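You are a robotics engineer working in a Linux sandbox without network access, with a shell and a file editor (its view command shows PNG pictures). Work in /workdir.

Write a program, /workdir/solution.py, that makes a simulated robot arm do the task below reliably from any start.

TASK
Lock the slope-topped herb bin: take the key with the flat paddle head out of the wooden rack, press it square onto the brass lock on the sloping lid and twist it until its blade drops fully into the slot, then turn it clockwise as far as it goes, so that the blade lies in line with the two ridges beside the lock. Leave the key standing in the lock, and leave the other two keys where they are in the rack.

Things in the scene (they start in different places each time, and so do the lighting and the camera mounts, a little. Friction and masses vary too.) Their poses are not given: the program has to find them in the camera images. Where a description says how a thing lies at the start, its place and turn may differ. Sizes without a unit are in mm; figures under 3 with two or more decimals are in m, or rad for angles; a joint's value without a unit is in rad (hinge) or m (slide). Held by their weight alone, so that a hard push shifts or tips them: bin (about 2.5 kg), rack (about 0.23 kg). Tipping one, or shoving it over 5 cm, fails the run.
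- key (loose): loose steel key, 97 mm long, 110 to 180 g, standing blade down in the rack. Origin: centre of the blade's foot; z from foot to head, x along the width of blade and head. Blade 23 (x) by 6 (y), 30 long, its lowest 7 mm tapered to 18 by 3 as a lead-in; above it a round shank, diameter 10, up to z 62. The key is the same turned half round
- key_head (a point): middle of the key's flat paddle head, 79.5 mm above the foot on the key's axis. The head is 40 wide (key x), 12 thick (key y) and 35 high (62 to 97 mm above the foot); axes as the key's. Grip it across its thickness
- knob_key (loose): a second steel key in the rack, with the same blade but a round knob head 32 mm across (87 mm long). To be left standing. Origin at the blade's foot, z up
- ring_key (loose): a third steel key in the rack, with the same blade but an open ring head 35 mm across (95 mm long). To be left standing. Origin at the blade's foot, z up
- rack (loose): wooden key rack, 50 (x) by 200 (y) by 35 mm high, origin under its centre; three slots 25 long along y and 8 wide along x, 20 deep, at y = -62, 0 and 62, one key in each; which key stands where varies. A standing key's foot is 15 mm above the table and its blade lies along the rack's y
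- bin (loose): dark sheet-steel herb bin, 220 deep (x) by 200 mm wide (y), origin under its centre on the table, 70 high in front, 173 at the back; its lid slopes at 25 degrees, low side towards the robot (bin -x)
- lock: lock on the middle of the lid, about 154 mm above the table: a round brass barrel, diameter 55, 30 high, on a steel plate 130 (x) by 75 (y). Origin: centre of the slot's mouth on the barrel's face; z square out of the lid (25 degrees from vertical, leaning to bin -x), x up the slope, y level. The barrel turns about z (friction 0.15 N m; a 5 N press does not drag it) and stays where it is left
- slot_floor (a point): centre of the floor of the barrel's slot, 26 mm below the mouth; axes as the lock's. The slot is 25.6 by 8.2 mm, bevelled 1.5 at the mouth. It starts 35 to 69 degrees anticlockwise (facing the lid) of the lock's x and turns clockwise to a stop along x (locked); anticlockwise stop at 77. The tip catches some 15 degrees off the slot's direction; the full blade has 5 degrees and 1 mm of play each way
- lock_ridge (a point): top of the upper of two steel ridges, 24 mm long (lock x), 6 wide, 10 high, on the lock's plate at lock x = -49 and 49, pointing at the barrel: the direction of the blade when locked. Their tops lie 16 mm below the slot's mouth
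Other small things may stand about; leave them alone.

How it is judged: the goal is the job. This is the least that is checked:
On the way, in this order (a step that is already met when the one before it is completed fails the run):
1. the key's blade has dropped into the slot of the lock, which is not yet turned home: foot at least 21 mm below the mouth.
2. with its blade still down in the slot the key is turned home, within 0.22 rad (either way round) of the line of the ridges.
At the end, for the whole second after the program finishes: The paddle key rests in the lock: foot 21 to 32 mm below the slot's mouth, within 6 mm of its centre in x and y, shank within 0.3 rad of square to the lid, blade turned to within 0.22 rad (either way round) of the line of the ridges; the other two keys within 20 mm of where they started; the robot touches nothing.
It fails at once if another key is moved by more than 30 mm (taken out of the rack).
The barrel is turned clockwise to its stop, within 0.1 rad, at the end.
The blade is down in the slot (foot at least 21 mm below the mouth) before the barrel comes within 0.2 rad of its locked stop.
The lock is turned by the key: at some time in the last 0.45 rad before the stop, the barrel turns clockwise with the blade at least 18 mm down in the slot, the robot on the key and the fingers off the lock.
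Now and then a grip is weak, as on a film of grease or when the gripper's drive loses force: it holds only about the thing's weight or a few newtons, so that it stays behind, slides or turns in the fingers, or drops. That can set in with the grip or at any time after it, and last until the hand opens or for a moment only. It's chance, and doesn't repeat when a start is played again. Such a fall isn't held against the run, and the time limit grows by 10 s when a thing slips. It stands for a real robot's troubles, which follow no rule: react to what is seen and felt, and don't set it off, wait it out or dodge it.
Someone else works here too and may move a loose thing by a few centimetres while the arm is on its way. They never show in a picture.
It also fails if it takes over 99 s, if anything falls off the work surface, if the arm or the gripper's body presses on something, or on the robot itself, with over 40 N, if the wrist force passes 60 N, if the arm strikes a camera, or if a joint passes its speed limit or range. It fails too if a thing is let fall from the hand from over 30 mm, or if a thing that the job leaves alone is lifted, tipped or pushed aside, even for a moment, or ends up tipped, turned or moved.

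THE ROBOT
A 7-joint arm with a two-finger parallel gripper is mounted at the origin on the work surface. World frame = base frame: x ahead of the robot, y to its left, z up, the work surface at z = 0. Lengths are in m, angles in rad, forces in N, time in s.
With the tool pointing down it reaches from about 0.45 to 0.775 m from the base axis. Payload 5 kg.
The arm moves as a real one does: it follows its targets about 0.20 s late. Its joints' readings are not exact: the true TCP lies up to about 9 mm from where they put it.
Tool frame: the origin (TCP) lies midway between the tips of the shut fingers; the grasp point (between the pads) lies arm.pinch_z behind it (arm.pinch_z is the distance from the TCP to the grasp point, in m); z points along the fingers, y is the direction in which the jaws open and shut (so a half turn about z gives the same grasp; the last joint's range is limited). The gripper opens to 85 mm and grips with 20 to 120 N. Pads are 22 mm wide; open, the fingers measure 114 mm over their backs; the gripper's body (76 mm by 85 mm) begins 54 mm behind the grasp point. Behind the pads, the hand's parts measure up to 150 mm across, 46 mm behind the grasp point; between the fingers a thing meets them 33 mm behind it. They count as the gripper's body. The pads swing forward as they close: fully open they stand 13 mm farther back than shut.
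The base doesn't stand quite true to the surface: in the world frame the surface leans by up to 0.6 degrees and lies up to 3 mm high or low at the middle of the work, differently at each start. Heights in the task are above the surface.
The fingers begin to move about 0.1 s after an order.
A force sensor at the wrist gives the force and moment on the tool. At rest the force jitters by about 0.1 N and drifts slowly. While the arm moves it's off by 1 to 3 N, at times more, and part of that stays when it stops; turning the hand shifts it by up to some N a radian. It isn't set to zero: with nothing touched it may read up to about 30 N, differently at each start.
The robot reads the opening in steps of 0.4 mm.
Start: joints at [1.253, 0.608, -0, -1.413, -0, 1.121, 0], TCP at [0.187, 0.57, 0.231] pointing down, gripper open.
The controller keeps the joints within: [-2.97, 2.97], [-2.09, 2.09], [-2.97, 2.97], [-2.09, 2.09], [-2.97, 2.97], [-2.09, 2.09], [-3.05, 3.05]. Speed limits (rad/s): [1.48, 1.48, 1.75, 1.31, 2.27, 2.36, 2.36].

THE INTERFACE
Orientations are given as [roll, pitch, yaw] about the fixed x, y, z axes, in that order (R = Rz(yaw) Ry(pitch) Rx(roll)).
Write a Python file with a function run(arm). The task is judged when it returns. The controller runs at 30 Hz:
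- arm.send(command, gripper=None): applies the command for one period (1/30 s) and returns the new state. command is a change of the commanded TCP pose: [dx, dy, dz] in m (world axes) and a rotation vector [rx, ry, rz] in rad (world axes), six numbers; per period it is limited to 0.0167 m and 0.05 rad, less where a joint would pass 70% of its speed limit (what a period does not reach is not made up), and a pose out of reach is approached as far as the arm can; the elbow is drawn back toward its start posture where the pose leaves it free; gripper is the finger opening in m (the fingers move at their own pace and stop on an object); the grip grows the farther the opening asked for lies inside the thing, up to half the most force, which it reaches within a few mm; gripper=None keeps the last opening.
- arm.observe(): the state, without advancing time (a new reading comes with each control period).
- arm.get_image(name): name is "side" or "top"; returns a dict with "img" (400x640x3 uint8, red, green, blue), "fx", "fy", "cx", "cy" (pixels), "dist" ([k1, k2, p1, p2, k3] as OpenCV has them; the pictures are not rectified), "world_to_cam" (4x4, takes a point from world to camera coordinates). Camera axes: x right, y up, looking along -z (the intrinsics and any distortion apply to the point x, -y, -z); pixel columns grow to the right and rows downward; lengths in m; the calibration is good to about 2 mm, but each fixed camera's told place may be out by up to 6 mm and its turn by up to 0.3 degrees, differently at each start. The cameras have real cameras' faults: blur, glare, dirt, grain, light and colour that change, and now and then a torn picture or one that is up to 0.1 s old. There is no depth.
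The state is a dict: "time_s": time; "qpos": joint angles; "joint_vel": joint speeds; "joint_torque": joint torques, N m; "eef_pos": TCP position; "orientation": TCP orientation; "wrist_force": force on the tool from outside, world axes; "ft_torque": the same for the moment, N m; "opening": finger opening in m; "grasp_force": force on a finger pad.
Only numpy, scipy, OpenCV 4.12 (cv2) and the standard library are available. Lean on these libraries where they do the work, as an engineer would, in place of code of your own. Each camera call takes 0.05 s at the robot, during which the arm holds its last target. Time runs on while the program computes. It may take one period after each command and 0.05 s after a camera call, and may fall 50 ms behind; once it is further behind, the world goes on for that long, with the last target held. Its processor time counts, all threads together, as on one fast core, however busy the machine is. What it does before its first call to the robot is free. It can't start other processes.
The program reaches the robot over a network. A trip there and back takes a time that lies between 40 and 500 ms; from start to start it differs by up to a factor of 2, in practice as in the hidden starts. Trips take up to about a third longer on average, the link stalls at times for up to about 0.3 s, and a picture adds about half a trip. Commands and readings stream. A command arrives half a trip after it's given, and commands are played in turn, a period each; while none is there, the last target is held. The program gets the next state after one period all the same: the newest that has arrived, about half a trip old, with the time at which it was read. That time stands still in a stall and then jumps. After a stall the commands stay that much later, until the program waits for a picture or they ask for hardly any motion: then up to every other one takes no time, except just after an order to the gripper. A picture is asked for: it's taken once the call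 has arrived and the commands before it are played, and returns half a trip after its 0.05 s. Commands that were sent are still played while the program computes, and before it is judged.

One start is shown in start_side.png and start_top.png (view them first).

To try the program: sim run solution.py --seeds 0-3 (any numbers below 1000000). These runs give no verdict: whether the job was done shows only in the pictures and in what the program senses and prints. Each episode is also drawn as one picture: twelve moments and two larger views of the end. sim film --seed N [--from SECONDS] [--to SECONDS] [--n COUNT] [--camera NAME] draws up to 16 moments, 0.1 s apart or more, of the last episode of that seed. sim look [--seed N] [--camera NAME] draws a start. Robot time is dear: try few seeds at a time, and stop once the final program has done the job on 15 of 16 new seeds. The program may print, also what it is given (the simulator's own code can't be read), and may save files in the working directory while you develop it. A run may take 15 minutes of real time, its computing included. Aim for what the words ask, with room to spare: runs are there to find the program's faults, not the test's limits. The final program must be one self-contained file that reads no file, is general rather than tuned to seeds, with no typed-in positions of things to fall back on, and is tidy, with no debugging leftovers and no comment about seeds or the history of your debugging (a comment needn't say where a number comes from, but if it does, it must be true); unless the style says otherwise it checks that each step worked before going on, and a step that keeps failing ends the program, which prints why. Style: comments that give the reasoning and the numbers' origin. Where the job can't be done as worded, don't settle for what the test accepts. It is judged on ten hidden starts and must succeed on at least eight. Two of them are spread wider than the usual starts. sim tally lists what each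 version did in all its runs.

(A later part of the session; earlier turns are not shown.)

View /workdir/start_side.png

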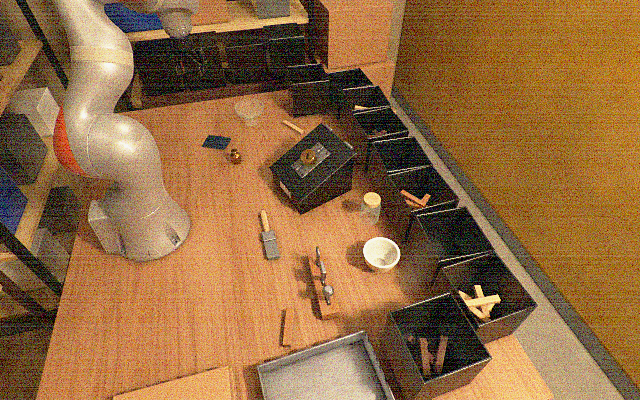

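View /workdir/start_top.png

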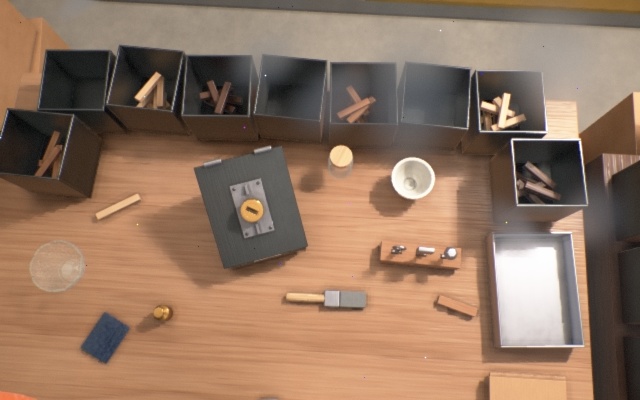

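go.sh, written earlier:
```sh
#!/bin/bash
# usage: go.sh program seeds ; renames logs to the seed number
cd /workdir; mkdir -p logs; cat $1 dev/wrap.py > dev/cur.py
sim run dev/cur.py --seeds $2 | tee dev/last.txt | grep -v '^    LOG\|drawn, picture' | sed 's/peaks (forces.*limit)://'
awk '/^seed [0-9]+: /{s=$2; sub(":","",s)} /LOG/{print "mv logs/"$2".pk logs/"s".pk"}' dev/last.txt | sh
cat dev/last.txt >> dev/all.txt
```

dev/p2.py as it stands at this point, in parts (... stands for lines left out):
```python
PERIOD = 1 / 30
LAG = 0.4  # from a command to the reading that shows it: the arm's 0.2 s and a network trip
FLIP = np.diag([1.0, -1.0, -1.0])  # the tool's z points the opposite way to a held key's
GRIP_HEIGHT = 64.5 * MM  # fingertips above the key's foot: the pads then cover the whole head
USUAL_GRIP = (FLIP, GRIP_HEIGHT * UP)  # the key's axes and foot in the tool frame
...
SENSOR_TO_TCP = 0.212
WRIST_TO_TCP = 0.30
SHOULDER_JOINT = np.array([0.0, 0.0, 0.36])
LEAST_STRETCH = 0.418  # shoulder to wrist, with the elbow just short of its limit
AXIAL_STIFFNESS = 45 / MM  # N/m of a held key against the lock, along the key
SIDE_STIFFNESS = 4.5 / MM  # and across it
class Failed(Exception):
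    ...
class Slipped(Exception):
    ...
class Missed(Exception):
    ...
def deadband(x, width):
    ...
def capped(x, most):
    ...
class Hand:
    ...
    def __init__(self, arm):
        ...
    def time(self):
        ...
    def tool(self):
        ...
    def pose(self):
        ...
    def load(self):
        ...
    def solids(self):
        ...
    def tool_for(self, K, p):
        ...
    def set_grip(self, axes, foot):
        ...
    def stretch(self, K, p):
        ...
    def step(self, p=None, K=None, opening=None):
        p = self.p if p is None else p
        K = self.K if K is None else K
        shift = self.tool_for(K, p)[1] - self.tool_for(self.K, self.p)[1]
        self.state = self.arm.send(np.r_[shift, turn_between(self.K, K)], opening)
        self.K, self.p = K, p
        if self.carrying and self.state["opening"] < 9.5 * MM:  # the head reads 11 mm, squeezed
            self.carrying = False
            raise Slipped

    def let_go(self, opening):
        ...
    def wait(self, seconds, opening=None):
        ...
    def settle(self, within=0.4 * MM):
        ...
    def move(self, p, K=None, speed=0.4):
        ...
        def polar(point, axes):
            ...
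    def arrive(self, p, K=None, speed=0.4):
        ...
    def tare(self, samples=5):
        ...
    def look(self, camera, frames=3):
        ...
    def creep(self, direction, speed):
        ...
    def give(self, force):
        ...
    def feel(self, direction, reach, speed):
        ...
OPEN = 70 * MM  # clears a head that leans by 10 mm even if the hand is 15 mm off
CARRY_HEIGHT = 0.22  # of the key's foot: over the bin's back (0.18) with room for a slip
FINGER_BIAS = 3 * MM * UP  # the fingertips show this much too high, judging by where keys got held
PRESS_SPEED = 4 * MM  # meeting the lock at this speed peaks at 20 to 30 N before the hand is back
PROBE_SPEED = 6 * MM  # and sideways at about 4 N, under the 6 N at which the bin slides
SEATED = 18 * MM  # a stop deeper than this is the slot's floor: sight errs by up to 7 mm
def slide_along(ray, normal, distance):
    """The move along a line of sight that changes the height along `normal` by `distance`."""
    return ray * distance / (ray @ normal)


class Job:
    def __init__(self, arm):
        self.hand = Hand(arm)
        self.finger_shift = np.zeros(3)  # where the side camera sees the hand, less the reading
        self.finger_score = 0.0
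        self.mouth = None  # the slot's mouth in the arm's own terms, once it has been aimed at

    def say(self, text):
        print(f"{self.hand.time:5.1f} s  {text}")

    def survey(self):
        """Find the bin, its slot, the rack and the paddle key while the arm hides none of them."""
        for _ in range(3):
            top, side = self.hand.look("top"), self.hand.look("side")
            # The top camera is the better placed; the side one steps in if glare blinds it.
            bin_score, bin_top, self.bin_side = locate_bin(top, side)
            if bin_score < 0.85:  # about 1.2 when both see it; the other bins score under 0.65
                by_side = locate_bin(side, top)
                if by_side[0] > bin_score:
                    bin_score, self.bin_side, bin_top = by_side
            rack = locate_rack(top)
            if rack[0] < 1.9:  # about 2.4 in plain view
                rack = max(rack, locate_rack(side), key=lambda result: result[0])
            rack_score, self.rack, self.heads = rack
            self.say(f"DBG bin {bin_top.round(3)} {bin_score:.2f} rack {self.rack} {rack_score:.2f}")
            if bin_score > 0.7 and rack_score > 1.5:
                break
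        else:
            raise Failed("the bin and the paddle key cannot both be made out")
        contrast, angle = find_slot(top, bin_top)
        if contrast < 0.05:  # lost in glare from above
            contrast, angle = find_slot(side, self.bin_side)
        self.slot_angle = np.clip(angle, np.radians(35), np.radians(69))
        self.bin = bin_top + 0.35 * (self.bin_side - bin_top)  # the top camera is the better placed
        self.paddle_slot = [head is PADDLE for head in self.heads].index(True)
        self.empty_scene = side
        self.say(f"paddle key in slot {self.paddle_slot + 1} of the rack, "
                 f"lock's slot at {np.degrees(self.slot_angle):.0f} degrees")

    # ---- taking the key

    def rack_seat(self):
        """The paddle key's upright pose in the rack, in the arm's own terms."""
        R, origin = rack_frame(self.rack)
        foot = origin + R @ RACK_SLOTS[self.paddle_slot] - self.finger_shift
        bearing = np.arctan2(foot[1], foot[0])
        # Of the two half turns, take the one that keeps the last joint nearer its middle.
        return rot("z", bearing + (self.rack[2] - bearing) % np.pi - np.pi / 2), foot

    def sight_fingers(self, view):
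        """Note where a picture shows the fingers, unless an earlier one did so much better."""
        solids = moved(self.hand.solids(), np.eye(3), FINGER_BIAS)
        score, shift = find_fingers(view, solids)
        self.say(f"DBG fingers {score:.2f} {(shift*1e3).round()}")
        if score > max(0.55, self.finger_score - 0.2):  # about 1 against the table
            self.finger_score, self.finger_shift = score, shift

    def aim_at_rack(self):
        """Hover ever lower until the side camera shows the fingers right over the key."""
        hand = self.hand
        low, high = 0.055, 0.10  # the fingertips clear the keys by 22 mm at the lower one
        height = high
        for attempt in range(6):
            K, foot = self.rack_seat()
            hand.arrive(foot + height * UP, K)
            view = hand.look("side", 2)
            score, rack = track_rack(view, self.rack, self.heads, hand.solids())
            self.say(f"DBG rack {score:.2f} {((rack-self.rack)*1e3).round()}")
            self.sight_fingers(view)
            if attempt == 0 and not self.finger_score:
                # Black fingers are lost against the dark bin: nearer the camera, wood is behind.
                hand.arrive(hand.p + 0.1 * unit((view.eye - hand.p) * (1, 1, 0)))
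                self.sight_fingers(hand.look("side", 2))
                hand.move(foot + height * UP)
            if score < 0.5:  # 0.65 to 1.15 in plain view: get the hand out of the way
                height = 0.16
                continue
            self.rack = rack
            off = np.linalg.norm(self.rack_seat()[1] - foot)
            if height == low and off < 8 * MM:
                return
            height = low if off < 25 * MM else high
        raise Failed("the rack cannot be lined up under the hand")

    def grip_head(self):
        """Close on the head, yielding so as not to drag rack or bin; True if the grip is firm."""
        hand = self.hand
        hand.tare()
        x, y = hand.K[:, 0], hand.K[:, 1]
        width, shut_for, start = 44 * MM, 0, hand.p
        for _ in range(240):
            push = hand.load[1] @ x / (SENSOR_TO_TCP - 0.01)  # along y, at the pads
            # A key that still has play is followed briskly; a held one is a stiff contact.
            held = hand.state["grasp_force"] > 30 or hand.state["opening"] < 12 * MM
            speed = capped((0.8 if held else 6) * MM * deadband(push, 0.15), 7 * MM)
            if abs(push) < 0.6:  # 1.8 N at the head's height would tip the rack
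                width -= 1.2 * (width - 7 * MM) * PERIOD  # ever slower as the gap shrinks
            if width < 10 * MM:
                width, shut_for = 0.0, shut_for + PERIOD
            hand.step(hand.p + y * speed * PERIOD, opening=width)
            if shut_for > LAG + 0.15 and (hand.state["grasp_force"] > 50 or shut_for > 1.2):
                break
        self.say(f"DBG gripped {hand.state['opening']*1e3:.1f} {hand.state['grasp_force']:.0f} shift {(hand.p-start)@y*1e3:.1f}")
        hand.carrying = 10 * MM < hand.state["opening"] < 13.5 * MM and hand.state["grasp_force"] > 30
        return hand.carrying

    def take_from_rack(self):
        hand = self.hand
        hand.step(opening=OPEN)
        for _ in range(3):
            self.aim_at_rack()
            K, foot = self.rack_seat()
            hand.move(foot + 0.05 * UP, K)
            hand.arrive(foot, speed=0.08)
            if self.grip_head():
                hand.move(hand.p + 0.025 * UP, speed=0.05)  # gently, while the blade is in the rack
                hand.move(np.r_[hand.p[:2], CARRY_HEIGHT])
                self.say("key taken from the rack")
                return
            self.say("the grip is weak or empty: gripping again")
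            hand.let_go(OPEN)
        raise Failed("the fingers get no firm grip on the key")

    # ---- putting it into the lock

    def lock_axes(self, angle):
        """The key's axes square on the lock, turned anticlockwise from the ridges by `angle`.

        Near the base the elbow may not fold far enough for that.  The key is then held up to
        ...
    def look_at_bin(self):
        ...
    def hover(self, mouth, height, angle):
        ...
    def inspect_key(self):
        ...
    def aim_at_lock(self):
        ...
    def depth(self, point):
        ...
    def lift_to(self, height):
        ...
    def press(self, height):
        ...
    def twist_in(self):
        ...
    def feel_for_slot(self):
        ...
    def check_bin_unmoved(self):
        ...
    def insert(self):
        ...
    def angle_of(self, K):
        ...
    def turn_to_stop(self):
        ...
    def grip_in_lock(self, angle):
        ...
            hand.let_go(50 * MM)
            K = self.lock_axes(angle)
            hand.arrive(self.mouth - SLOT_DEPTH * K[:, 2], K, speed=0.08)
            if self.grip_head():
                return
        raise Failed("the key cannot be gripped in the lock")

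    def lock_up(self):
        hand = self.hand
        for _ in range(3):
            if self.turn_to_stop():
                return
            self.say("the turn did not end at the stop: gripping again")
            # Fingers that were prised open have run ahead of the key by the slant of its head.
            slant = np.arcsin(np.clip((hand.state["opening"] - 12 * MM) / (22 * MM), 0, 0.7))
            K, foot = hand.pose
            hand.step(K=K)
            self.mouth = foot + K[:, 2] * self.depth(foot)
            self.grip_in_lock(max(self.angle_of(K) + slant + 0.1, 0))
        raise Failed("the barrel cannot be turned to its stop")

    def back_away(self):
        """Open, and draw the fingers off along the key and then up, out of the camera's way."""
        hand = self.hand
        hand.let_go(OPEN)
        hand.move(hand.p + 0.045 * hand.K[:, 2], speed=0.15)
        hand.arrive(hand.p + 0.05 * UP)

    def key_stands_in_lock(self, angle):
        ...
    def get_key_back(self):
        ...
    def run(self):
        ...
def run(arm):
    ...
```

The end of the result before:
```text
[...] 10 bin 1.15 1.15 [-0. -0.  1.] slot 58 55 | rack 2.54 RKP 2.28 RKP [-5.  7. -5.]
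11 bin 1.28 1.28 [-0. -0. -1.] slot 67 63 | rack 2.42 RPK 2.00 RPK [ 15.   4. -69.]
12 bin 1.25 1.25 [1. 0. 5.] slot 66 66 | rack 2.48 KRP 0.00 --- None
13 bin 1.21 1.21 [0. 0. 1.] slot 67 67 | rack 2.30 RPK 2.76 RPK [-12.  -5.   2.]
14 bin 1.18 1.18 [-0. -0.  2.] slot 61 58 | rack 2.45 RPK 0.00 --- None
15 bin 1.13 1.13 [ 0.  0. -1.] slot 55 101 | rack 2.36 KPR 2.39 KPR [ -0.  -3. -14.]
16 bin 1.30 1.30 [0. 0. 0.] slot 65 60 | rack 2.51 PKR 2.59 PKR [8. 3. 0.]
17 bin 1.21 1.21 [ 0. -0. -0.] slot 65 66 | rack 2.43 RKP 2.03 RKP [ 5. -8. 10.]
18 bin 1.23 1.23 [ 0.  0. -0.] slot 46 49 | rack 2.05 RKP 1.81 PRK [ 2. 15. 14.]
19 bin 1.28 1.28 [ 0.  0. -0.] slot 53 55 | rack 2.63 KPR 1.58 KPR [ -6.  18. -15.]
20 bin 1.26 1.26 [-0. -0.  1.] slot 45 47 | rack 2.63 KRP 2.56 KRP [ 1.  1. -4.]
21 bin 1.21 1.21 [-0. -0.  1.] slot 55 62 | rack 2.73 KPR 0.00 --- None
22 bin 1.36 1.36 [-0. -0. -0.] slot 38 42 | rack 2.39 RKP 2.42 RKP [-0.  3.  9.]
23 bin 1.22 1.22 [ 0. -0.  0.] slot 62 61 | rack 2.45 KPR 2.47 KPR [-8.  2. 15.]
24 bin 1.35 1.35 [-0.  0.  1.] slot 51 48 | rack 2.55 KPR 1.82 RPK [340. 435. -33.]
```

```bash
cd /workdir; python3 - <<'E'
s=open('dev/p2.py').read()
a='''            if rack[0] < 1.9:  # about 2.4 in plain view
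                rack = max(rack, locate_rack(side), key=lambda result: result[0])
'''
assert a in s
s=s.replace(a,'''            if rack[0] < 1.9:  # about 2.4 in plain view; under 1.9 the side view can mislead
                by_side = locate_rack(side)
                if by_side[0] > 1.9:
                    rack = by_side
''')
open('dev/p2.py','w').write(s)
E
cat dev/p1.py dev/p2.py > dev/b.py
cat dev/b.py - > dev/i1.py <<'E'

class Faulty:
    def __init__(s,arm): s.arm=arm;s.mode=None;s.g=None
    def observe(s): return s.arm.observe()
    def get_image(s,n): return s.arm.get_image(n)
    def send(s,c,g=None):
        if g is not None and g>.04: s.mode=None
        if s.mode is not None: g=s.mode
        st=dict(s.arm.send(c,g))
        if s.mode is not None and s.mode>.013 and s.fake: st['opening']=s.fake()
        return st
_J=Job
class Job(_J):
    def __init__(s,arm): s.f=Faulty(arm);_J.__init__(s,s.f);s.n=0;s.m=0
    def survey(s): _J.survey(s);s.rack=s.rack+(.02,-.028,.15)
    def grip_head(s):
        r=_J.grip_head(s);s.n+=1
        if s.n==1: s.f.mode=.015;s.f.fake=lambda:.0113 if s.hand.pose[1][2]<.05 else 0.
        return r
    def turn_to_stop(s):
        s.m+=1
        if s.m==1: s.f.mode=.0122
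        return _J.turn_to_stop(s)
E
cat dev/b.py - > dev/i2.py <<'E'

_J=Job
class Job(_J):
    n=0
    def grip_head(s):
        s.n+=1;h=s.hand
        if s.n>1: return _J.grip_head(s)
        K=h.K;K2=K@rot('y',.25);h.arrive(h.p+(K-K2)@HEAD_CENTRE+.017*UP,K2);return _J.grip_head(s)
    def press(s,height):
        h=s.hand;st=h.step
        def step(p=None,K=None,opening=None):
            st(p,K,opening)
            if s.n==1 and s.depth(h.pose[1])>.016:
                h.step=st;h.carrying=False;h.wait(.6,.016);raise Slipped
        h.step=step
        try: return _J.press(s,height)
        finally: h.step=st
E
dev/go.sh dev/i1.py 25 & sleep 3; cat dev/i2.py > /tmp/i2.py; sim run dev/i2.py --seeds 26; wait
```

```text
seed 25: ran (64.9 s, 2.06 s of it while the program computed)
   {'wrist_N': 20.07, 'joint_speed': 0.43}
  printed:
      1.4 s  DBG bin [ 0.585  0.119 -0.253] 1.22 rack [ 0.50858003 -0.28685433  0.51009505] 2.11
      1.4 s  paddle key in slot 1 of the rack, lock's slot at 43 degrees
      8.0 s  DBG rack 0.94 [ -12.   36. -166.]
      8.0 s  DBG fingers 1.19 [-5.  0.  0.]
      9.5 s  DBG rack 0.93 [ 1.  0. -2.]
      9.5 s  DBG fingers 1.21 [-4.  1.  0.]
     11.1 s  DBG rack 0.92 [-1. -1. 10.]
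     11.1 s  DBG fingers 1.04 [-6.  3.  0.]
     16.3 s  DBG gripped 12.0 8 shift -0.0
     16.3 s  the grip is weak or empty: gripping again
     18.7 s  DBG rack 0.96 [ 1.  2. -6.]
     18.7 s  DBG fingers 1.19 [-5.  1.  0.]
     20.4 s  DBG rack 0.90 [-1. -1.  1.]
     20.4 s  DBG fingers 1.05 [-6.  3.  0.]
     25.5 s  DBG gripped 11.7 17 shift -0.0
     25.5 s  the grip is weak or empty: gripping again
     27.9 s  DBG rack 0.95 [ 1.  1. -6.]
     27.9 s  DBG fingers 1.20 [-4.  0.  0.]
     29.6 s  DBG rack 0.92 [-1. -1. 16.]
     29.6 s  DBG fingers 1.03 [-6.  3.  0.]
     34.1 s  DBG gripped 11.3 59 shift -0.3
     35.8 s  key taken from the rack
     39.6 s  DBG bin 0.60 [ 0.  1. -4.]
     39.6 s  DBG key 1.40 [ 4.1  2.3 -3.7] swing 0.02 open 11.3 58
     42.5 s  DBG bin 0.55 [-0. -1.  5.]
     42.5 s  DBG key 1.43 [ 0.1 -0.  -3.5] total [5.7 6.9 0. ]
     55.6 s  DBG contact 26.5 [0.2 0.7 6.2]
     56.0 s  blade down in the slot
     60.3 s  DBG stop -8.8 off -1.7 run 0.17
     60.5 s  barrel turned to its stop
     63.5 s  DBG bin 0.53 [  1.  -0. -11.]
     63.5 s  DBG standing 1.16 [-0.2 -0.1  2.1]
     63.5 s  done: the key stands in the lock
1 run
seed 26: ran (74.53 s, 1.88 s of it while the program computed)
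  peaks (forces smoothed over 0.04 s; joint_speed as a share of its limit): {'wrist_N': 25.05, 'joint_speed': 0.7}
  printed:
      1.5 s  DBG bin [ 0.569  0.065 -0.326] 1.31 rack [ 0.54400368 -0.35872068  0.25966097] 2.83
      1.5 s  paddle key in slot 1 of the rack, lock's slot at 60 degrees
      8.5 s  DBG rack 0.95 [ 7. -2. 22.]
      8.5 s  DBG fingers 0.82 [-5. -5.  0.]
     10.2 s  DBG rack 0.93 [  0.   1. -11.]
     10.2 s  DBG fingers 1.02 [-5. -3.  0.]
     17.1 s  DBG gripped 10.3 60 shift 0.3
     18.8 s  key taken from the rack
     24.2 s  DBG bin 0.59 [-1.  0. -3.]
     24.2 s  DBG key 0.76 [ 24.8   3.1 -22.6] swing -0.22 open 9.9 65
     24.2 s  the key has turned -13 degrees and slid 25 mm in the fingers: allowing for that
     26.5 s  DBG bin 0.59 [ 0. -0.  7.]
     26.5 s  DBG key 0.73 [10.2  3.6 -1.2] swing -0.03 open 9.9 65
     30.1 s  DBG bin 0.60 [ 0.  0. -4.]
     30.1 s  DBG key 1.16 [-1.8  1.3 -0.4] total [-0.8 -3.7  0. ]
     37.8 s  DBG contact 6.4 [0.1 0.4 3.4]
     40.5 s  DBG twist dropped False caught 0
     41.4 s  DBG bin 0.59 [ 0.  0. -2.]
     41.4 s  the key stands on the face: aiming again
     48.3 s  the key has slipped out of the fingers
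     51.4 s  DBG bin 0.59 [ 1.  1. -1.]
     51.4 s  DBG standing 1.00 [-3.3  2.1  2.1]
     58.9 s  DBG gripped 12.0 9 shift 0.6
     63.8 s  DBG gripped 11.3 58 shift 0.7
     63.8 s  blade down in the slot
     69.6 s  DBG stop -7.2 off 5.1 run 0.05
     69.8 s  barrel turned to its stop
     73.1 s  DBG bin 0.58 [ -1.  -0. -17.]
     73.1 s  DBG standing 0.79 [-0.2 -0.1  4.7]
     73.1 s  done: the key stands in the lock
seed 26 drawn, picture: /workdir/pics/film_44_26.png
1 run
```

```bash
cd /workdir; python3 - <<'E'
def rep(s,a,b):
    assert s.count(a)==1,a
    return s.replace(a,b)
def between(s,a,b,new):
    i=s.index(a);j=s.index(b,i);return s[:i]+new+s[j:]
s=open('dev/p2.py').read()
s=rep(s,'''self.state["opening"] < 9.5 * MM:  # the head reads 11 mm, squeezed''','''self.state["opening"] < 8 * MM:  # the head reads 10 to 12 mm''')
s=rep(s,'''    def grip_head(self):
        """Close on the head, yielding so as not to drag rack or bin; True if the grip is firm."""
''','''    def close_on_head(self):
        """Shut the fingers, yielding sideways so as not to drag the rack or the bin."""
''')
s=rep(s,"width, shut_for, start = 44 * MM, 0, hand.p","width, shut_for = min(hand.state[\"opening\"], 44 * MM), 0.0")
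s=between(s,"        self.say(f\"DBG gripped","    # ---- putting it",'''        self.say(f"DBG gripped {hand.state['opening']*1e3:.1f} {hand.state['grasp_force']:.0f}")

    def grip_head(self):
        """Grip the head that stands between the fingers; False if there is none."""
        hand = self.hand
        for _ in range(6):
            self.close_on_head()
            if not 9.5 * MM < hand.state["opening"] < 13.5 * MM:
                return False
            if hand.state["grasp_force"] > 40:  # a sound grip reads about 60 N
                hand.carrying = True
                return True
            self.say("the grip is weak: gripping again")
            hand.let_go(36 * MM)
        raise Failed("the gripper gets no firm grip on the key")

    def take_from_rack(self):
        hand = self.hand
        for _ in range(3):
            self.aim_at_rack()
            K, foot = self.rack_seat()
            hand.move(foot + 0.05 * UP, K)
            hand.arrive(foot, speed=0.08)
            if self.grip_head():
                hand.move(hand.p + 0.025 * UP, speed=0.05)  # gently, while the blade is in the rack
                hand.move(np.r_[hand.p[:2], CARRY_HEIGHT])
                self.say("key taken from the rack")
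                return
            self.say("the fingers did not close on the head: looking again")
            hand.let_go(OPEN)
            hand.move(hand.p + 0.055 * UP, speed=0.12)
        raise Failed("the key cannot be taken from the rack")

''')
s=between(s,"        for _ in range(3):\n            hand.let_go(50","    def lock_up",'''        hand.let_go(OPEN)
        K = self.lock_axes(angle)
        hand.arrive(self.mouth - SLOT_DEPTH * K[:, 2], K, speed=0.08)
        if not self.grip_head():
            hand.let_go(OPEN)
            raise Failed("the fingers find no key in the lock")

''')
s=rep(s,'''            hand.let_go(OPEN)
            self.take_from_rack()
''','''            hand.let_go(OPEN)  # it has stayed behind in its slot
            self.take_from_rack()
''')
open('dev/p2.py','w').write(s)
s=open('dev/i1.py').read();s=s[s.index('\nclass Faulty'):]
s=s.replace("    def survey(s): _J.survey(s);s.rack=s.rack+(.02,-.028,.15)\n","").replace("if s.m==1: s.f.mode=.0122","if s.m==1: s.f.mode=.0131;s.f.fake=lambda:.0113 if s.angle_of(s.hand.pose[0])>.2 else .015")
open('dev/i1t.py','w').write(s)
E
cat dev/p1.py dev/p2.py > dev/b.py; cat dev/b.py dev/i1t.py > dev/i1.py; dev/go.sh dev/i1.py 27; cat dev/p2.py; awk 'length>100' dev/b.py | grep -v DBG
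```

```text
seed 27: ran (66.81 s, 1.57 s of it while the program computed)
   {'wrist_N': 18.91, 'joint_speed': 0.49}; upsets: ['bin was moved 32 mm at 5.0 s']
  printed:
      1.6 s  DBG bin [0.541 0.103 0.041] 1.24 rack [ 0.61552143 -0.31004029 -0.01284008] 2.98
      1.6 s  paddle key in slot 3 of the rack, lock's slot at 47 degrees
      8.5 s  DBG rack 1.08 [ -3.   4. -10.]
      8.5 s  DBG fingers 0.89 [-6. -7.  0.]
     10.2 s  DBG rack 1.08 [-0. -0.  7.]
     10.2 s  DBG fingers 0.89 [-6. -8.  0.]
     14.8 s  DBG gripped 11.3 59
     16.1 s  the key has slipped out of the fingers
     18.3 s  DBG rack 1.08 [  1.   1. -18.]
     18.3 s  DBG fingers 0.95 [-6. -7.  0.]
     20.0 s  DBG rack 1.08 [-0. -0.  7.]
     20.0 s  DBG fingers 0.89 [-5. -6.  0.]
     24.6 s  DBG gripped 11.3 59
     26.4 s  key taken from the rack
     30.2 s  DBG bin 0.59 [-27.  18. -17.]
     30.2 s  DBG key 0.94 [ 4.   0.2 -3. ] swing -0.02 open 11.3 58
     33.4 s  DBG bin 0.56 [-0. -1. -4.]
     33.4 s  DBG key 1.20 [ 0.2 -0.2 -2. ] total [-0.7 10.4  0. ]
     45.4 s  DBG contact 23.9 [ 0.5 -0.3  3.4]
     45.8 s  blade down in the slot
     48.0 s  the turn did not end at the stop: gripping again
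     59.2 s  DBG gripped 11.3 52
     62.0 s  DBG stop -4.3 off 0.3 run 0.17
     62.2 s  barrel turned to its stop
     65.4 s  DBG bin 0.54 [ 2. -2.  3.]
     65.4 s  DBG standing 1.06 [-1.4 -0.3  8.7]
     65.4 s  done: the key stands in the lock
1 run

# ------------------------------------------------------------------------------------ moving

PERIOD = 1 / 30
LAG = 0.4  # from a command to the reading that shows it: the arm's 0.2 s and a network trip
FLIP = np.diag([1.0, -1.0, -1.0])  # the tool's z points the opposite way to a held key's
GRIP_HEIGHT = 64.5 * MM  # fingertips above the key's foot: the pads then cover the whole head
USUAL_GRIP = (FLIP, GRIP_HEIGHT * UP)  # the key's axes and foot in the tool frame

# Measured on this arm.
SENSOR_TO_TCP = 0.212
WRIST_TO_TCP = 0.30
SHOULDER_JOINT = np.array([0.0, 0.0, 0.36])
LEAST_STRETCH = 0.418  # shoulder to wrist, with the elbow just short of its limit
AXIAL_STIFFNESS = 45 / MM  # N/m of a held key against the lock, along the key
SIDE_STIFFNESS = 4.5 / MM  # and across it


class Failed(Exception):
    """The job cannot go on."""


class Slipped(Exception):
    """The key has left the pads."""


class Missed(Exception):
    """This try at the lock came to nothing, but the key is still in the hand."""


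def deadband(x, width):
    """x (a number or a vector) shortened by width."""
    size = np.linalg.norm(x)
    return x * max(size - width, 0) / (size + 1e-12)


def capped(x, most):
    return x - deadband(x, most)


class Hand:
    """The arm, steered by the pose (p, K) of the foot of the key that is or will be in the hand."""

    def __init__(self, arm):
        self.arm = arm
        self.state = arm.observe()
        self.grip = USUAL_GRIP
        self.carrying = False
        self.K, self.p = self.pose
        self.zero, self.tared_at = np.zeros(6), self.tool[0]
        self.drift = np.zeros(6)  # of the wrist sensor's zero, per rad that the key is turned

    @property
    def time(self):
        return self.state["time_s"]

    @property
    def tool(self):
        """The tool's axes and TCP as read."""
        R = Rotation.from_euler("xyz", self.state["orientation"]).as_matrix()
        return R, np.array(self.state["eef_pos"])

    @property
    def pose(self):
        """The key's axes and foot as read."""
        R, tcp = self.tool
        return R @ self.grip[0], tcp + R @ self.grip[1]

    @property
    def load(self):
        """The force and the moment on the tool since the last tare."""
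        turn = turn_between(self.tared_at, self.tool[0]) @ self.K[:, 2]
        raw = np.r_[self.state["wrist_force"], self.state["ft_torque"]]
        return np.split(raw - self.zero - self.drift * turn, 2)

    def solids(self):
        return moved(hand_solids(self.state["opening"]), *self.tool)

    def tool_for(self, K, p):
        R = K @ self.grip[0].T
        return R, p - R @ self.grip[1]

    def set_grip(self, axes, foot):
        R, tcp = self.tool_for(self.K, self.p)
        self.grip = (axes, foot)
        self.K, self.p = R @ axes, tcp + R @ foot

    def stretch(self, K, p):
        R, tcp = self.tool_for(K, p)
        return np.linalg.norm(tcp - WRIST_TO_TCP * R[:, 2] - SHOULDER_JOINT)

    def step(self, p=None, K=None, opening=None):
        p = self.p if p is None else p
        K = self.K if K is None else K
        shift = self.tool_for(K, p)[1] - self.tool_for(self.K, self.p)[1]
        self.state = self.arm.send(np.r_[shift, turn_between(self.K, K)], opening)
        self.K, self.p = K, p
        if self.carrying and self.state["opening"] < 8 * MM:  # the head reads 10 to 12 mm
            self.carrying = False
            raise Slipped

    def let_go(self, opening):
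        self.carrying = False
        self.wait(LAG + 0.3, opening)
        self.set_grip(*USUAL_GRIP)

    def wait(self, seconds, opening=None):
        for _ in range(round(seconds / PERIOD)):
            self.step(opening=opening)

    def settle(self, within=0.4 * MM):
        """Wait for the arm to catch up with its target; False if it does not."""
        for _ in range(45):
            self.step()
            K, p = self.pose
            if np.linalg.norm(self.p - p) + 0.1 * np.linalg.norm(turn_between(K, self.K)) < within:
                return True
        return False

    def move(self, p, K=None, speed=0.4):
        """A smooth move in cylinder coordinates, so that it swings round the base.

        The peak rates (1.5 times the mean) stay under those at which the controller cuts
        commands short, so that the sum of the commands remains the arm's target.
        """
        def polar(point, axes):
            bearing = np.arctan2(point[1], point[0])
            return np.array([np.hypot(*point[:2]), bearing, point[2]]), rot("z", -bearing) @ axes

        K = self.K if K is None else K
        (c0, K0), (c1, K1) = polar(self.p, self.K), polar(p, K)
        length = np.linalg.norm((c1 - c0) * (1, max(c0[0], c1[0]), 1))
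        turn = turn_between(K0, K1)
        angle = max(np.linalg.norm(turn), np.linalg.norm(turn_between(self.K, K)))
        seconds = max(1.5 * length / speed, 1.5 * angle / 1.1, np.sqrt(5 * length), 0.15)
        for u in np.linspace(0, 1, int(seconds / PERIOD) + 2)[1:]:
            u = u * u * (3 - 2 * u)
            r, bearing, z = c0 + u * (c1 - c0)
            swing = rot("z", bearing)
            self.step(swing @ (r, 0, z), swing @ turned(K0, u * turn))

    def arrive(self, p, K=None, speed=0.4):
        K = self.K if K is None else K
        self.move(p, K, speed)
        if not self.settle():
            self.K, self.p = self.pose  # some commands were cut short: make up for them
            self.move(p, K, speed)
            if not self.settle(3 * MM):
                raise Failed(f"the arm cannot bring the key to {p.round(3)}")

    def tare(self, samples=5):
        readings = []
        for _ in range(samples):
            self.step()
            readings.append(np.r_[self.state["wrist_force"], self.state["ft_torque"]])
        self.zero, self.tared_at = np.mean(readings, 0), self.tool[0]

    def look(self, camera, frames=3):
        view = View([self.arm.get_image(camera) for _ in range(frames)])
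        self.step()
        return view

    def creep(self, direction, speed):
        """One period's advance, or none if the readings trail too far, as in a stall of the link."""
        trailing = (self.p - self.pose[1]) @ direction
        return direction * speed * PERIOD * (trailing < 1.15 * LAG * speed)

    def give(self, force):
        """One period's yielding to a sideways force, at a rate that stiffness and lag keep stable."""
        return capped(0.6 * MM * deadband(force, 0.4), 5 * MM) * PERIOD

    def feel(self, direction, reach, speed):
        """Creep until the key touches, and back off; where it touched, or None.

        A push across the tool is read from the moment, which shows it 5 times more finely.
        """
        start = self.p
        R, tcp = self.tool
        lever = np.cross(self.p - tcp + SENSOR_TO_TCP * R[:, 2], direction)
        for _ in range(int(2 * reach / speed / PERIOD) + 30):
            force, moment = self.load
            if np.linalg.norm(lever) > 0.1:
                push, least, stiffness = -moment @ lever / (lever @ lever), 0.45, SIDE_STIFFNESS
            else:
                push, least, stiffness = -force @ direction, 2.0, AXIAL_STIFFNESS
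            if push > least:
                touch = self.pose[1] - direction * push / stiffness
                self.step(self.p + direction * ((touch - self.p) @ direction - 2 * MM))
                return touch
            if (self.p - start) @ direction > reach:
                break
            self.step(self.p + self.creep(direction, speed))
        return None


# ----------------------------------------------------------------------------------- the job

OPEN = 70 * MM  # clears a head that leans by 10 mm even if the hand is 15 mm off
CARRY_HEIGHT = 0.22  # of the key's foot: over the bin's back (0.18) with room for a slip
FINGER_BIAS = 3 * MM * UP  # the fingertips show this much too high, judging by where keys got held
PRESS_SPEED = 4 * MM  # meeting the lock at this speed peaks at 20 to 30 N before the hand is back
PROBE_SPEED = 6 * MM  # and sideways at about 4 N, under the 6 N at which the bin slides
SEATED = 18 * MM  # a stop deeper than this is the slot's floor: sight errs by up to 7 mm


def slide_along(ray, normal, distance):
    """The move along a line of sight that changes the height along `normal` by `distance`."""
    return ray * distance / (ray @ normal)


class Job:
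    def __init__(self, arm):
        self.hand = Hand(arm)
        self.finger_shift = np.zeros(3)  # where the side camera sees the hand, less the reading
        self.finger_score = 0.0
        self.mouth = None  # the slot's mouth in the arm's own terms, once it has been aimed at

    def say(self, text):
        print(f"{self.hand.time:5.1f} s  {text}")

    def survey(self):
        """Find the bin, its slot, the rack and the paddle key while the arm hides none of them."""
        for _ in range(3):
            top, side = self.hand.look("top"), self.hand.look("side")
            # The top camera is the better placed; the side one steps in if glare blinds it.
            bin_score, bin_top, self.bin_side = locate_bin(top, side)
            if bin_score < 0.85:  # about 1.2 when both see it; the other bins score under 0.65
                by_side = locate_bin(side, top)
                if by_side[0] > bin_score:
                    bin_score, self.bin_side, bin_top = by_side
            rack = locate_rack(top)
            if rack[0] < 1.9:  # about 2.4 in plain view; under 1.9 the side view can mislead
                by_side = locate_rack(side)
                if by_side[0] > 1.9:
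                    rack = by_side
            rack_score, self.rack, self.heads = rack
            self.say(f"DBG bin {bin_top.round(3)} {bin_score:.2f} rack {self.rack} {rack_score:.2f}")
            if bin_score > 0.7 and rack_score > 1.5:
                break
        else:
            raise Failed("the bin and the paddle key cannot both be made out")
        contrast, angle = find_slot(top, bin_top)
        if contrast < 0.05:  # lost in glare from above
            contrast, angle = find_slot(side, self.bin_side)
        self.slot_angle = np.clip(angle, np.radians(35), np.radians(69))
        self.bin = bin_top + 0.35 * (self.bin_side - bin_top)  # the top camera is the better placed
        self.paddle_slot = [head is PADDLE for head in self.heads].index(True)
        self.empty_scene = side
        self.say(f"paddle key in slot {self.paddle_slot + 1} of the rack, "
                 f"lock's slot at {np.degrees(self.slot_angle):.0f} degrees")

    # ---- taking the key

    def rack_seat(self):
        """The paddle key's upright pose in the rack, in the arm's own terms."""
        R, origin = rack_frame(self.rack)
        foot = origin + R @ RACK_SLOTS[self.paddle_slot] - self.finger_shift
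        bearing = np.arctan2(foot[1], foot[0])
        # Of the two half turns, take the one that keeps the last joint nearer its middle.
        return rot("z", bearing + (self.rack[2] - bearing) % np.pi - np.pi / 2), foot

    def sight_fingers(self, view):
        """Note where a picture shows the fingers, unless an earlier one did so much better."""
        solids = moved(self.hand.solids(), np.eye(3), FINGER_BIAS)
        score, shift = find_fingers(view, solids)
        self.say(f"DBG fingers {score:.2f} {(shift*1e3).round()}")
        if score > max(0.55, self.finger_score - 0.2):  # about 1 against the table
            self.finger_score, self.finger_shift = score, shift

    def aim_at_rack(self):
        """Hover ever lower until the side camera shows the fingers right over the key."""
        hand = self.hand
        low, high = 0.055, 0.10  # the fingertips clear the keys by 22 mm at the lower one
        height = high
        for attempt in range(6):
            K, foot = self.rack_seat()
            hand.arrive(foot + height * UP, K)
            view = hand.look("side", 2)
            score, rack = track_rack(view, self.rack, self.heads, hand.solids())
            self.say(f"DBG rack {score:.2f} {((rack-self.rack)*1e3).round()}")
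            self.sight_fingers(view)
            if attempt == 0 and not self.finger_score:
                # Black fingers are lost against the dark bin: nearer the camera, wood is behind.
                hand.arrive(hand.p + 0.1 * unit((view.eye - hand.p) * (1, 1, 0)))
                self.sight_fingers(hand.look("side", 2))
                hand.move(foot + height * UP)
            if score < 0.5:  # 0.65 to 1.15 in plain view: get the hand out of the way
                height = 0.16
                continue
            self.rack = rack
            off = np.linalg.norm(self.rack_seat()[1] - foot)
            if height == low and off < 8 * MM:
                return
            height = low if off < 25 * MM else high
        raise Failed("the rack cannot be lined up under the hand")

    def close_on_head(self):
        """Shut the fingers, yielding sideways so as not to drag the rack or the bin."""
        hand = self.hand
        hand.tare()
        x, y = hand.K[:, 0], hand.K[:, 1]
        width, shut_for = min(hand.state["opening"], 44 * MM), 0.0
        for _ in range(240):
            push = hand.load[1] @ x / (SENSOR_TO_TCP - 0.01)  # along y, at the pads
            # A key that still has play is followed briskly; a held one is a stiff contact.
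            held = hand.state["grasp_force"] > 30 or hand.state["opening"] < 12 * MM
            speed = capped((0.8 if held else 6) * MM * deadband(push, 0.15), 7 * MM)
            if abs(push) < 0.6:  # 1.8 N at the head's height would tip the rack
< truncated lines 340-431 >
            # Without any slip these two read up to 0.05 and about 10 mm.
            pivot = HEAD_CENTRE - rot("y", swing) @ HEAD_CENTRE
            slide = shift @ K[:, 2] - pivot[2]
            swung, slid = abs(swing) > 0.09, abs(slide) > 13 * MM
            if not (swung or slid):
                return view, self.finger_shift + shift
            self.say(f"the key has turned {np.degrees(swing):.0f} degrees and slid "
                     f"{-slide / MM:.0f} mm in the fingers: allowing for that")
            axes, place = hand.grip
            hand.set_grip(axes @ rot("y", swing * swung),
                          place + axes @ (pivot * swung + slide * slid * UP))
        raise Failed("the key keeps moving in the fingers")

    def aim_at_lock(self):
        """Set self.mouth from the key and the lock in one picture; return the line of sight.

        Along that line the picture says nothing, so the key is taken to be as high as read.
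        """
        hand = self.hand
        high, shift = self.inspect_key()
        self.empty_lock = high
        zero_at_ridges = hand.zero
        ray = unit(hand.p - high.eye)
        shift = shift - slide_along(ray, UP, shift[2])
        self.hover(lock_frame(self.bin_side)[1] - shift, 0.02, self.slot_angle)
        hand.drift = (hand.zero - zero_at_ridges) / self.slot_angle  # up to 0.7 N m per rad
        low, _ = self.look_at_bin()
        K, foot = hand.pose
        score, more, _ = find_key(low, high, K, foot + shift, moved(hand.solids(), np.eye(3), shift),
                                  (0, 50 * MM), (4 * MM, 4 * MM))
        ray = unit(foot - low.eye)
        if score > 0.5:
            more = more - 0.3 * (more @ K[:, 2]) * K[:, 2]  # seen edge on, its tip is less distinct
            shift = shift + more - slide_along(ray, UP, more[2])
        self.mouth = lock_frame(self.bin_side)[1] - shift
        self.say(f"DBG key {score:.2f} {(more@K*1e3).round(1)} total {((self.mouth-lock_frame(self.bin)[1])*1e3).round(1)}")
        return ray

    def depth(self, point):
        return (self.mouth - point) @ self.hand.K[:, 2]

    def lift_to(self, height):
        hand = self.hand
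        hand.move(hand.p + hand.K[:, 2] * max(height + self.depth(hand.p), 0))

    def press(self, height):
        """Press the key square onto the lock from `height`; how far below self.mouth it stops."""
        hand = self.hand
        axis = hand.K[:, 2]
        hand.arrive(self.mouth + height * axis, speed=0.1)
        hand.tare()
        for _ in range(900):
            force, depth = hand.load[0], self.depth(hand.pose[1])
            push = force @ axis
            across = force - push * axis
            if depth > SLOT_DEPTH + 12 * MM:
                raise Missed("the key meets nothing")
            if push < min(max(2.0, 1.5 * np.linalg.norm(across)), 6.0):
                # Free, or sliding on the taper, which pushes mainly sideways and so guides it in.
                feed = hand.creep(-axis, PRESS_SPEED) * np.clip(2 - np.linalg.norm(across) / 2, 0, 1)
                hand.step(hand.p + hand.give(across) + feed)
                continue
            # The target is ahead of the arm by now: snatch it back before the force builds up.
            depth -= push / AXIAL_STIFFNESS
            self.say(f"DBG contact {depth*1e3:.1f} {(force@hand.K).round(1)}")
            hand.step(hand.p + axis * (self.depth(hand.p) - depth + MM))
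            if depth > SEATED:
                hand.wait(LAG)
                return depth
            if not self.twist_in():
                if abs(depth) > 10 * MM:
                    raise Missed("the key has met something that is not at the face's height")
                return depth
        raise Missed("the key neither goes in nor comes to rest")

    def twist_in(self):
        """Twist a held-up key to and fro under a press of 5 N; True if it drops."""
        hand = self.hand
        K, axis = hand.K, hand.K[:, 2]
        # In a weak grip the key gives way as the arm runs on, which must not pass for a drop.
        deepest = -np.inf
        for i in range(round(LAG / PERIOD)):
            deepest = max(deepest, self.depth(hand.pose[1]))
            hand.step(hand.p - axis * 1.15 * MM * (i == 6))  # down again, to a light press
        caught, dropped = 0, False
        for phase in np.r_[np.zeros(12), np.linspace(0, 2 * np.pi, 50), np.zeros(6)]:
            force, moment = hand.load
            push = force @ axis
            dropped = self.depth(hand.pose[1]) > deepest + MM
            if dropped:
                break
            caught += abs(moment @ axis) > 0.11  # the barrel's friction; the face gives half that
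            feed = -MM if push < 1.5 else 0.06 * MM * (push - 5)
            hand.step(hand.p + hand.give(force - push * axis) + axis * feed * PERIOD,
                      turned(K, axis * 0.22 * np.sin(phase)))
        self.say(f"DBG twist dropped {dropped} caught {caught}")
        hand.move(hand.p, K)
        if caught > 5 and not dropped:
            raise Missed("the blade is in the slot but stops short: the key may have slid")
        return dropped

    def feel_for_slot(self):
        """Put self.mouth right by touching the round barrel with the blade's flat, then its edge."""
        hand = self.hand
        K, axis = hand.K, hand.K[:, 2]
        for direction, half_blade in ((K[:, 1], 3 * MM), (K[:, 0], 11.5 * MM)):
            outward = direction * np.copysign(1, direction[:2] @ self.mouth[:2])  # away from the base
            touching = BARREL_RADIUS + half_blade
            for margin in (10 * MM, 22 * MM):
                self.lift_to(4 * MM)
                hand.arrive(self.mouth + outward * (touching + margin) + 3 * MM * axis)
                hand.tare()
                if hand.feel(-axis, 7 * MM, PRESS_SPEED) is None:
                    break
            else:
                raise Missed("the key cannot get down beside the barrel")
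            hand.arrive(hand.p - 6 * MM * axis)  # 10 mm down: past the taper, short of the ridges
            hand.tare()
            touch = hand.feel(-outward, margin + 20 * MM, PROBE_SPEED)
            if touch is None:
                raise Missed("the barrel is not where it was seen")
            self.say(f"DBG probe {((touch - self.mouth) @ outward - touching)*1e3:.1f}")
            self.mouth = self.mouth + outward * ((touch - self.mouth) @ outward - touching)
        self.lift_to(4 * MM)

    def check_bin_unmoved(self):
        if self.look_at_bin()[1] > 8 * MM:
            raise Missed("the bin has been moved")

    def insert(self):
        """Aim by sight; failing that, by sight and the face's height; failing that, by touch."""
        ray = self.aim_at_lock()
        axis = self.hand.K[:, 2]
        depth = self.press(0.02)
        if depth > SEATED:
            return
        self.check_bin_unmoved()
        # Meeting the face tells how far along the line of sight the lock really is.
        correction = slide_along(ray, axis, -depth)
        self.mouth = self.mouth + correction
        if np.linalg.norm(correction) > 2.5 * MM:
            self.say("the key stands on the face: aiming again")
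            self.lift_to(3 * MM)
            depth = self.press(3 * MM)
            if depth > SEATED:
                return
            self.check_bin_unmoved()
            self.mouth = self.mouth - axis * depth
        self.say("the key stands on the face: feeling for the barrel")
        self.feel_for_slot()
        if self.press(3 * MM) < SEATED:
            raise Missed("the blade does not enter the slot")

    # ---- locking

    def angle_of(self, K):
        """A key's turn anticlockwise from the line of the ridges."""
        lock = lock_frame(self.bin)[0]
        return np.arctan2(K[:, 0] @ lock[:, 1], K[:, 0] @ lock[:, 0])

    def turn_to_stop(self):
        """Turn clockwise until the stop is felt where the ridges say it is; True if so."""
        hand = self.hand
        axis = hand.K[:, 2]
        off_axis, torques = 0.0, [0.0] * 30
        for i in range(450):
            angle, target = self.angle_of(hand.pose[0]), self.angle_of(hand.K)
            force, moment = hand.load
            torque, push = moment @ axis, force @ axis
            across = force - push * axis
            # The barrel's friction is 0.15 N m, and from 0.4 the whole bin turns, so the stop is
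            # told by the rise between them.  Play lets the hand run about 0.13 past the ridges.
            torques.append(torque)
            running = np.median(torques[-30:-10])
            if angle < -0.03 and min(torques[-2:]) > max(running + 0.1, 0.24):
                self.say(f"DBG stop {np.degrees(angle):.1f} off {off_axis*1e3:.1f} run {running:.2f}")
                hand.step(K=turned(hand.K, axis * (angle + 0.01 - target)))
                hand.move(hand.p, turned(hand.K, axis * 0.08))  # back within the play, into line
                return True
            if angle < -0.3 and running < 0.07:
                raise Missed("the key turns freely, so it is not in the slot")
            if angle < -0.3 or torque > 0.7 or hand.state["opening"] > 14.5 * MM:
                break
            rate = np.clip(1.5 * (target + 0.1), 0.09, min(0.4, 0.1 + 0.015 * i))  # slow at the stop
            if angle - target > 1.3 * LAG * rate + 0.03:  # the link has stalled
                rate = 0.0
            rate *= np.clip((7 - np.linalg.norm(across)) / 4, 0, 1)
            # A key held off centre pushes sideways as it turns; learn by how much it is off.
            y = hand.K[:, 1]
            off_axis = capped(off_axis + 3 * MM * deadband(across @ y, 0.4) * rate * PERIOD, 15 * MM)
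            velocity = y * off_axis * rate + axis * capped(0.06 * MM * deadband(push, 2), 2 * MM)
            hand.step(hand.p + hand.give(across) + velocity * PERIOD,
                      turned(hand.K, -axis * rate * PERIOD))
        return False

    def grip_in_lock(self, angle):
        """Take hold afresh of the key that rests in the slot at about `angle`."""
        hand = self.hand
        hand.let_go(OPEN)
        K = self.lock_axes(angle)
        hand.arrive(self.mouth - SLOT_DEPTH * K[:, 2], K, speed=0.08)
        if not self.grip_head():
            hand.let_go(OPEN)
            raise Failed("the fingers find no key in the lock")

    def lock_up(self):
        hand = self.hand
        for _ in range(3):
            if self.turn_to_stop():
                return
            self.say("the turn did not end at the stop: gripping again")
            # Fingers that were prised open have run ahead of the key by the slant of its head.
            slant = np.arcsin(np.clip((hand.state["opening"] - 12 * MM) / (22 * MM), 0, 0.7))
            K, foot = hand.pose
            hand.step(K=K)
            self.mouth = foot + K[:, 2] * self.depth(foot)
            self.grip_in_lock(max(self.angle_of(K) + slant + 0.1, 0))
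        raise Failed("the barrel cannot be turned to its stop")

    def back_away(self):
        """Open, and draw the fingers off along the key and then up, out of the camera's way."""
        hand = self.hand
        hand.let_go(OPEN)
        hand.move(hand.p + 0.045 * hand.K[:, 2], speed=0.15)
        hand.arrive(hand.p + 0.05 * UP)

    def key_stands_in_lock(self, angle):
        view, _ = self.look_at_bin()
        R, origin = lock_frame(self.bin_side)
        K = R @ rot("y", -0.12) @ rot("z", angle)  # let go, it leans down the slope by its play
        score, shift, _ = find_key(view, self.empty_lock, K, origin - SLOT_DEPTH * K[:, 2], [],
                                   (32 * MM, 100 * MM), (4 * MM, 4 * MM))
        self.say(f"DBG standing {score:.2f} {(shift@K*1e3).round(1)}")
        return score > 0.4

    # ---- the whole job

    def get_key_back(self):
        """After the key has left the pads; True if it has been gripped again in the lock."""
        hand = self.hand
        self.say("the key has slipped out of the fingers")
        foot = hand.pose[1]
        if np.linalg.norm((foot - self.rack_seat()[1])[:2]) < 0.02:
            hand.let_go(OPEN)  # it has stayed behind in its slot
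            self.take_from_rack()
            return False
        angle = self.angle_of(hand.K)
        self.back_away()
        if self.mouth is not None and self.key_stands_in_lock(angle):
            self.grip_in_lock(angle)
            return True
        raise Failed("the key has fallen, and lying flat it cannot be gripped across its thickness")

    def run(self):
        hand = self.hand
        self.survey()
        K, foot = self.rack_seat()
        hand.step(opening=OPEN)
        hand.move(np.r_[foot[:2], 0.2], K, speed=0.48)
        trouble, in_lock = None, False
        for _ in range(5):
            try:
                if trouble is None:
                    self.take_from_rack()
                elif isinstance(trouble, Slipped):
                    in_lock = self.get_key_back()
                else:
                    self.say(f"{trouble}: trying again")
                    in_lock = False
                    hand.move(hand.p + 0.05 * hand.K[:, 2], speed=0.08)
                if not in_lock:
                    self.insert()
                self.say("blade down in the slot")
                self.lock_up()
                break
            except (Slipped, Missed) as error:
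                trouble = error
        else:
            raise Failed("five tries at the lock have come to nothing")
        self.say("barrel turned to its stop")
        self.back_away()
        if not self.key_stands_in_lock(0):
            raise Failed("the key was let go in the lock, but the camera does not show it there")
        self.say("done: the key stands in the lock")


def run(arm):
    try:
        Job(arm).run()
    except Failed as reason:
        print("Stopped:", reason)
        return max(view.support(placed(edges, np.eye(3), d)) + g for d, g in zip(shifts, least_grey))
        """One period's advance, or none if the readings trail too far, as in a stall of the link."""
        """One period's yielding to a sideways force, at a rate that stiffness and lag keep stable."""
            score, shift, swing = find_key(view, self.empty_scene, K, foot + self.finger_shift, solids,
                                           (0, 63 * MM), (20 * MM, 32 * MM), (-0.4, -0.2, 0, 0.2, 0.4))
        score, more, _ = find_key(low, high, K, foot + shift, moved(hand.solids(), np.eye(3), shift),
                feed = hand.creep(-axis, PRESS_SPEED) * np.clip(2 - np.linalg.norm(across) / 2, 0, 1)
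        """Put self.mouth right by touching the round barrel with the blade's flat, then its edge."""
            outward = direction * np.copysign(1, direction[:2] @ self.mouth[:2])  # away from the base
            rate = np.clip(1.5 * (target + 0.1), 0.09, min(0.4, 0.1 + 0.015 * i))  # slow at the stop
            off_axis = capped(off_axis + 3 * MM * deadband(across @ y, 0.4) * rate * PERIOD, 15 * MM)
```

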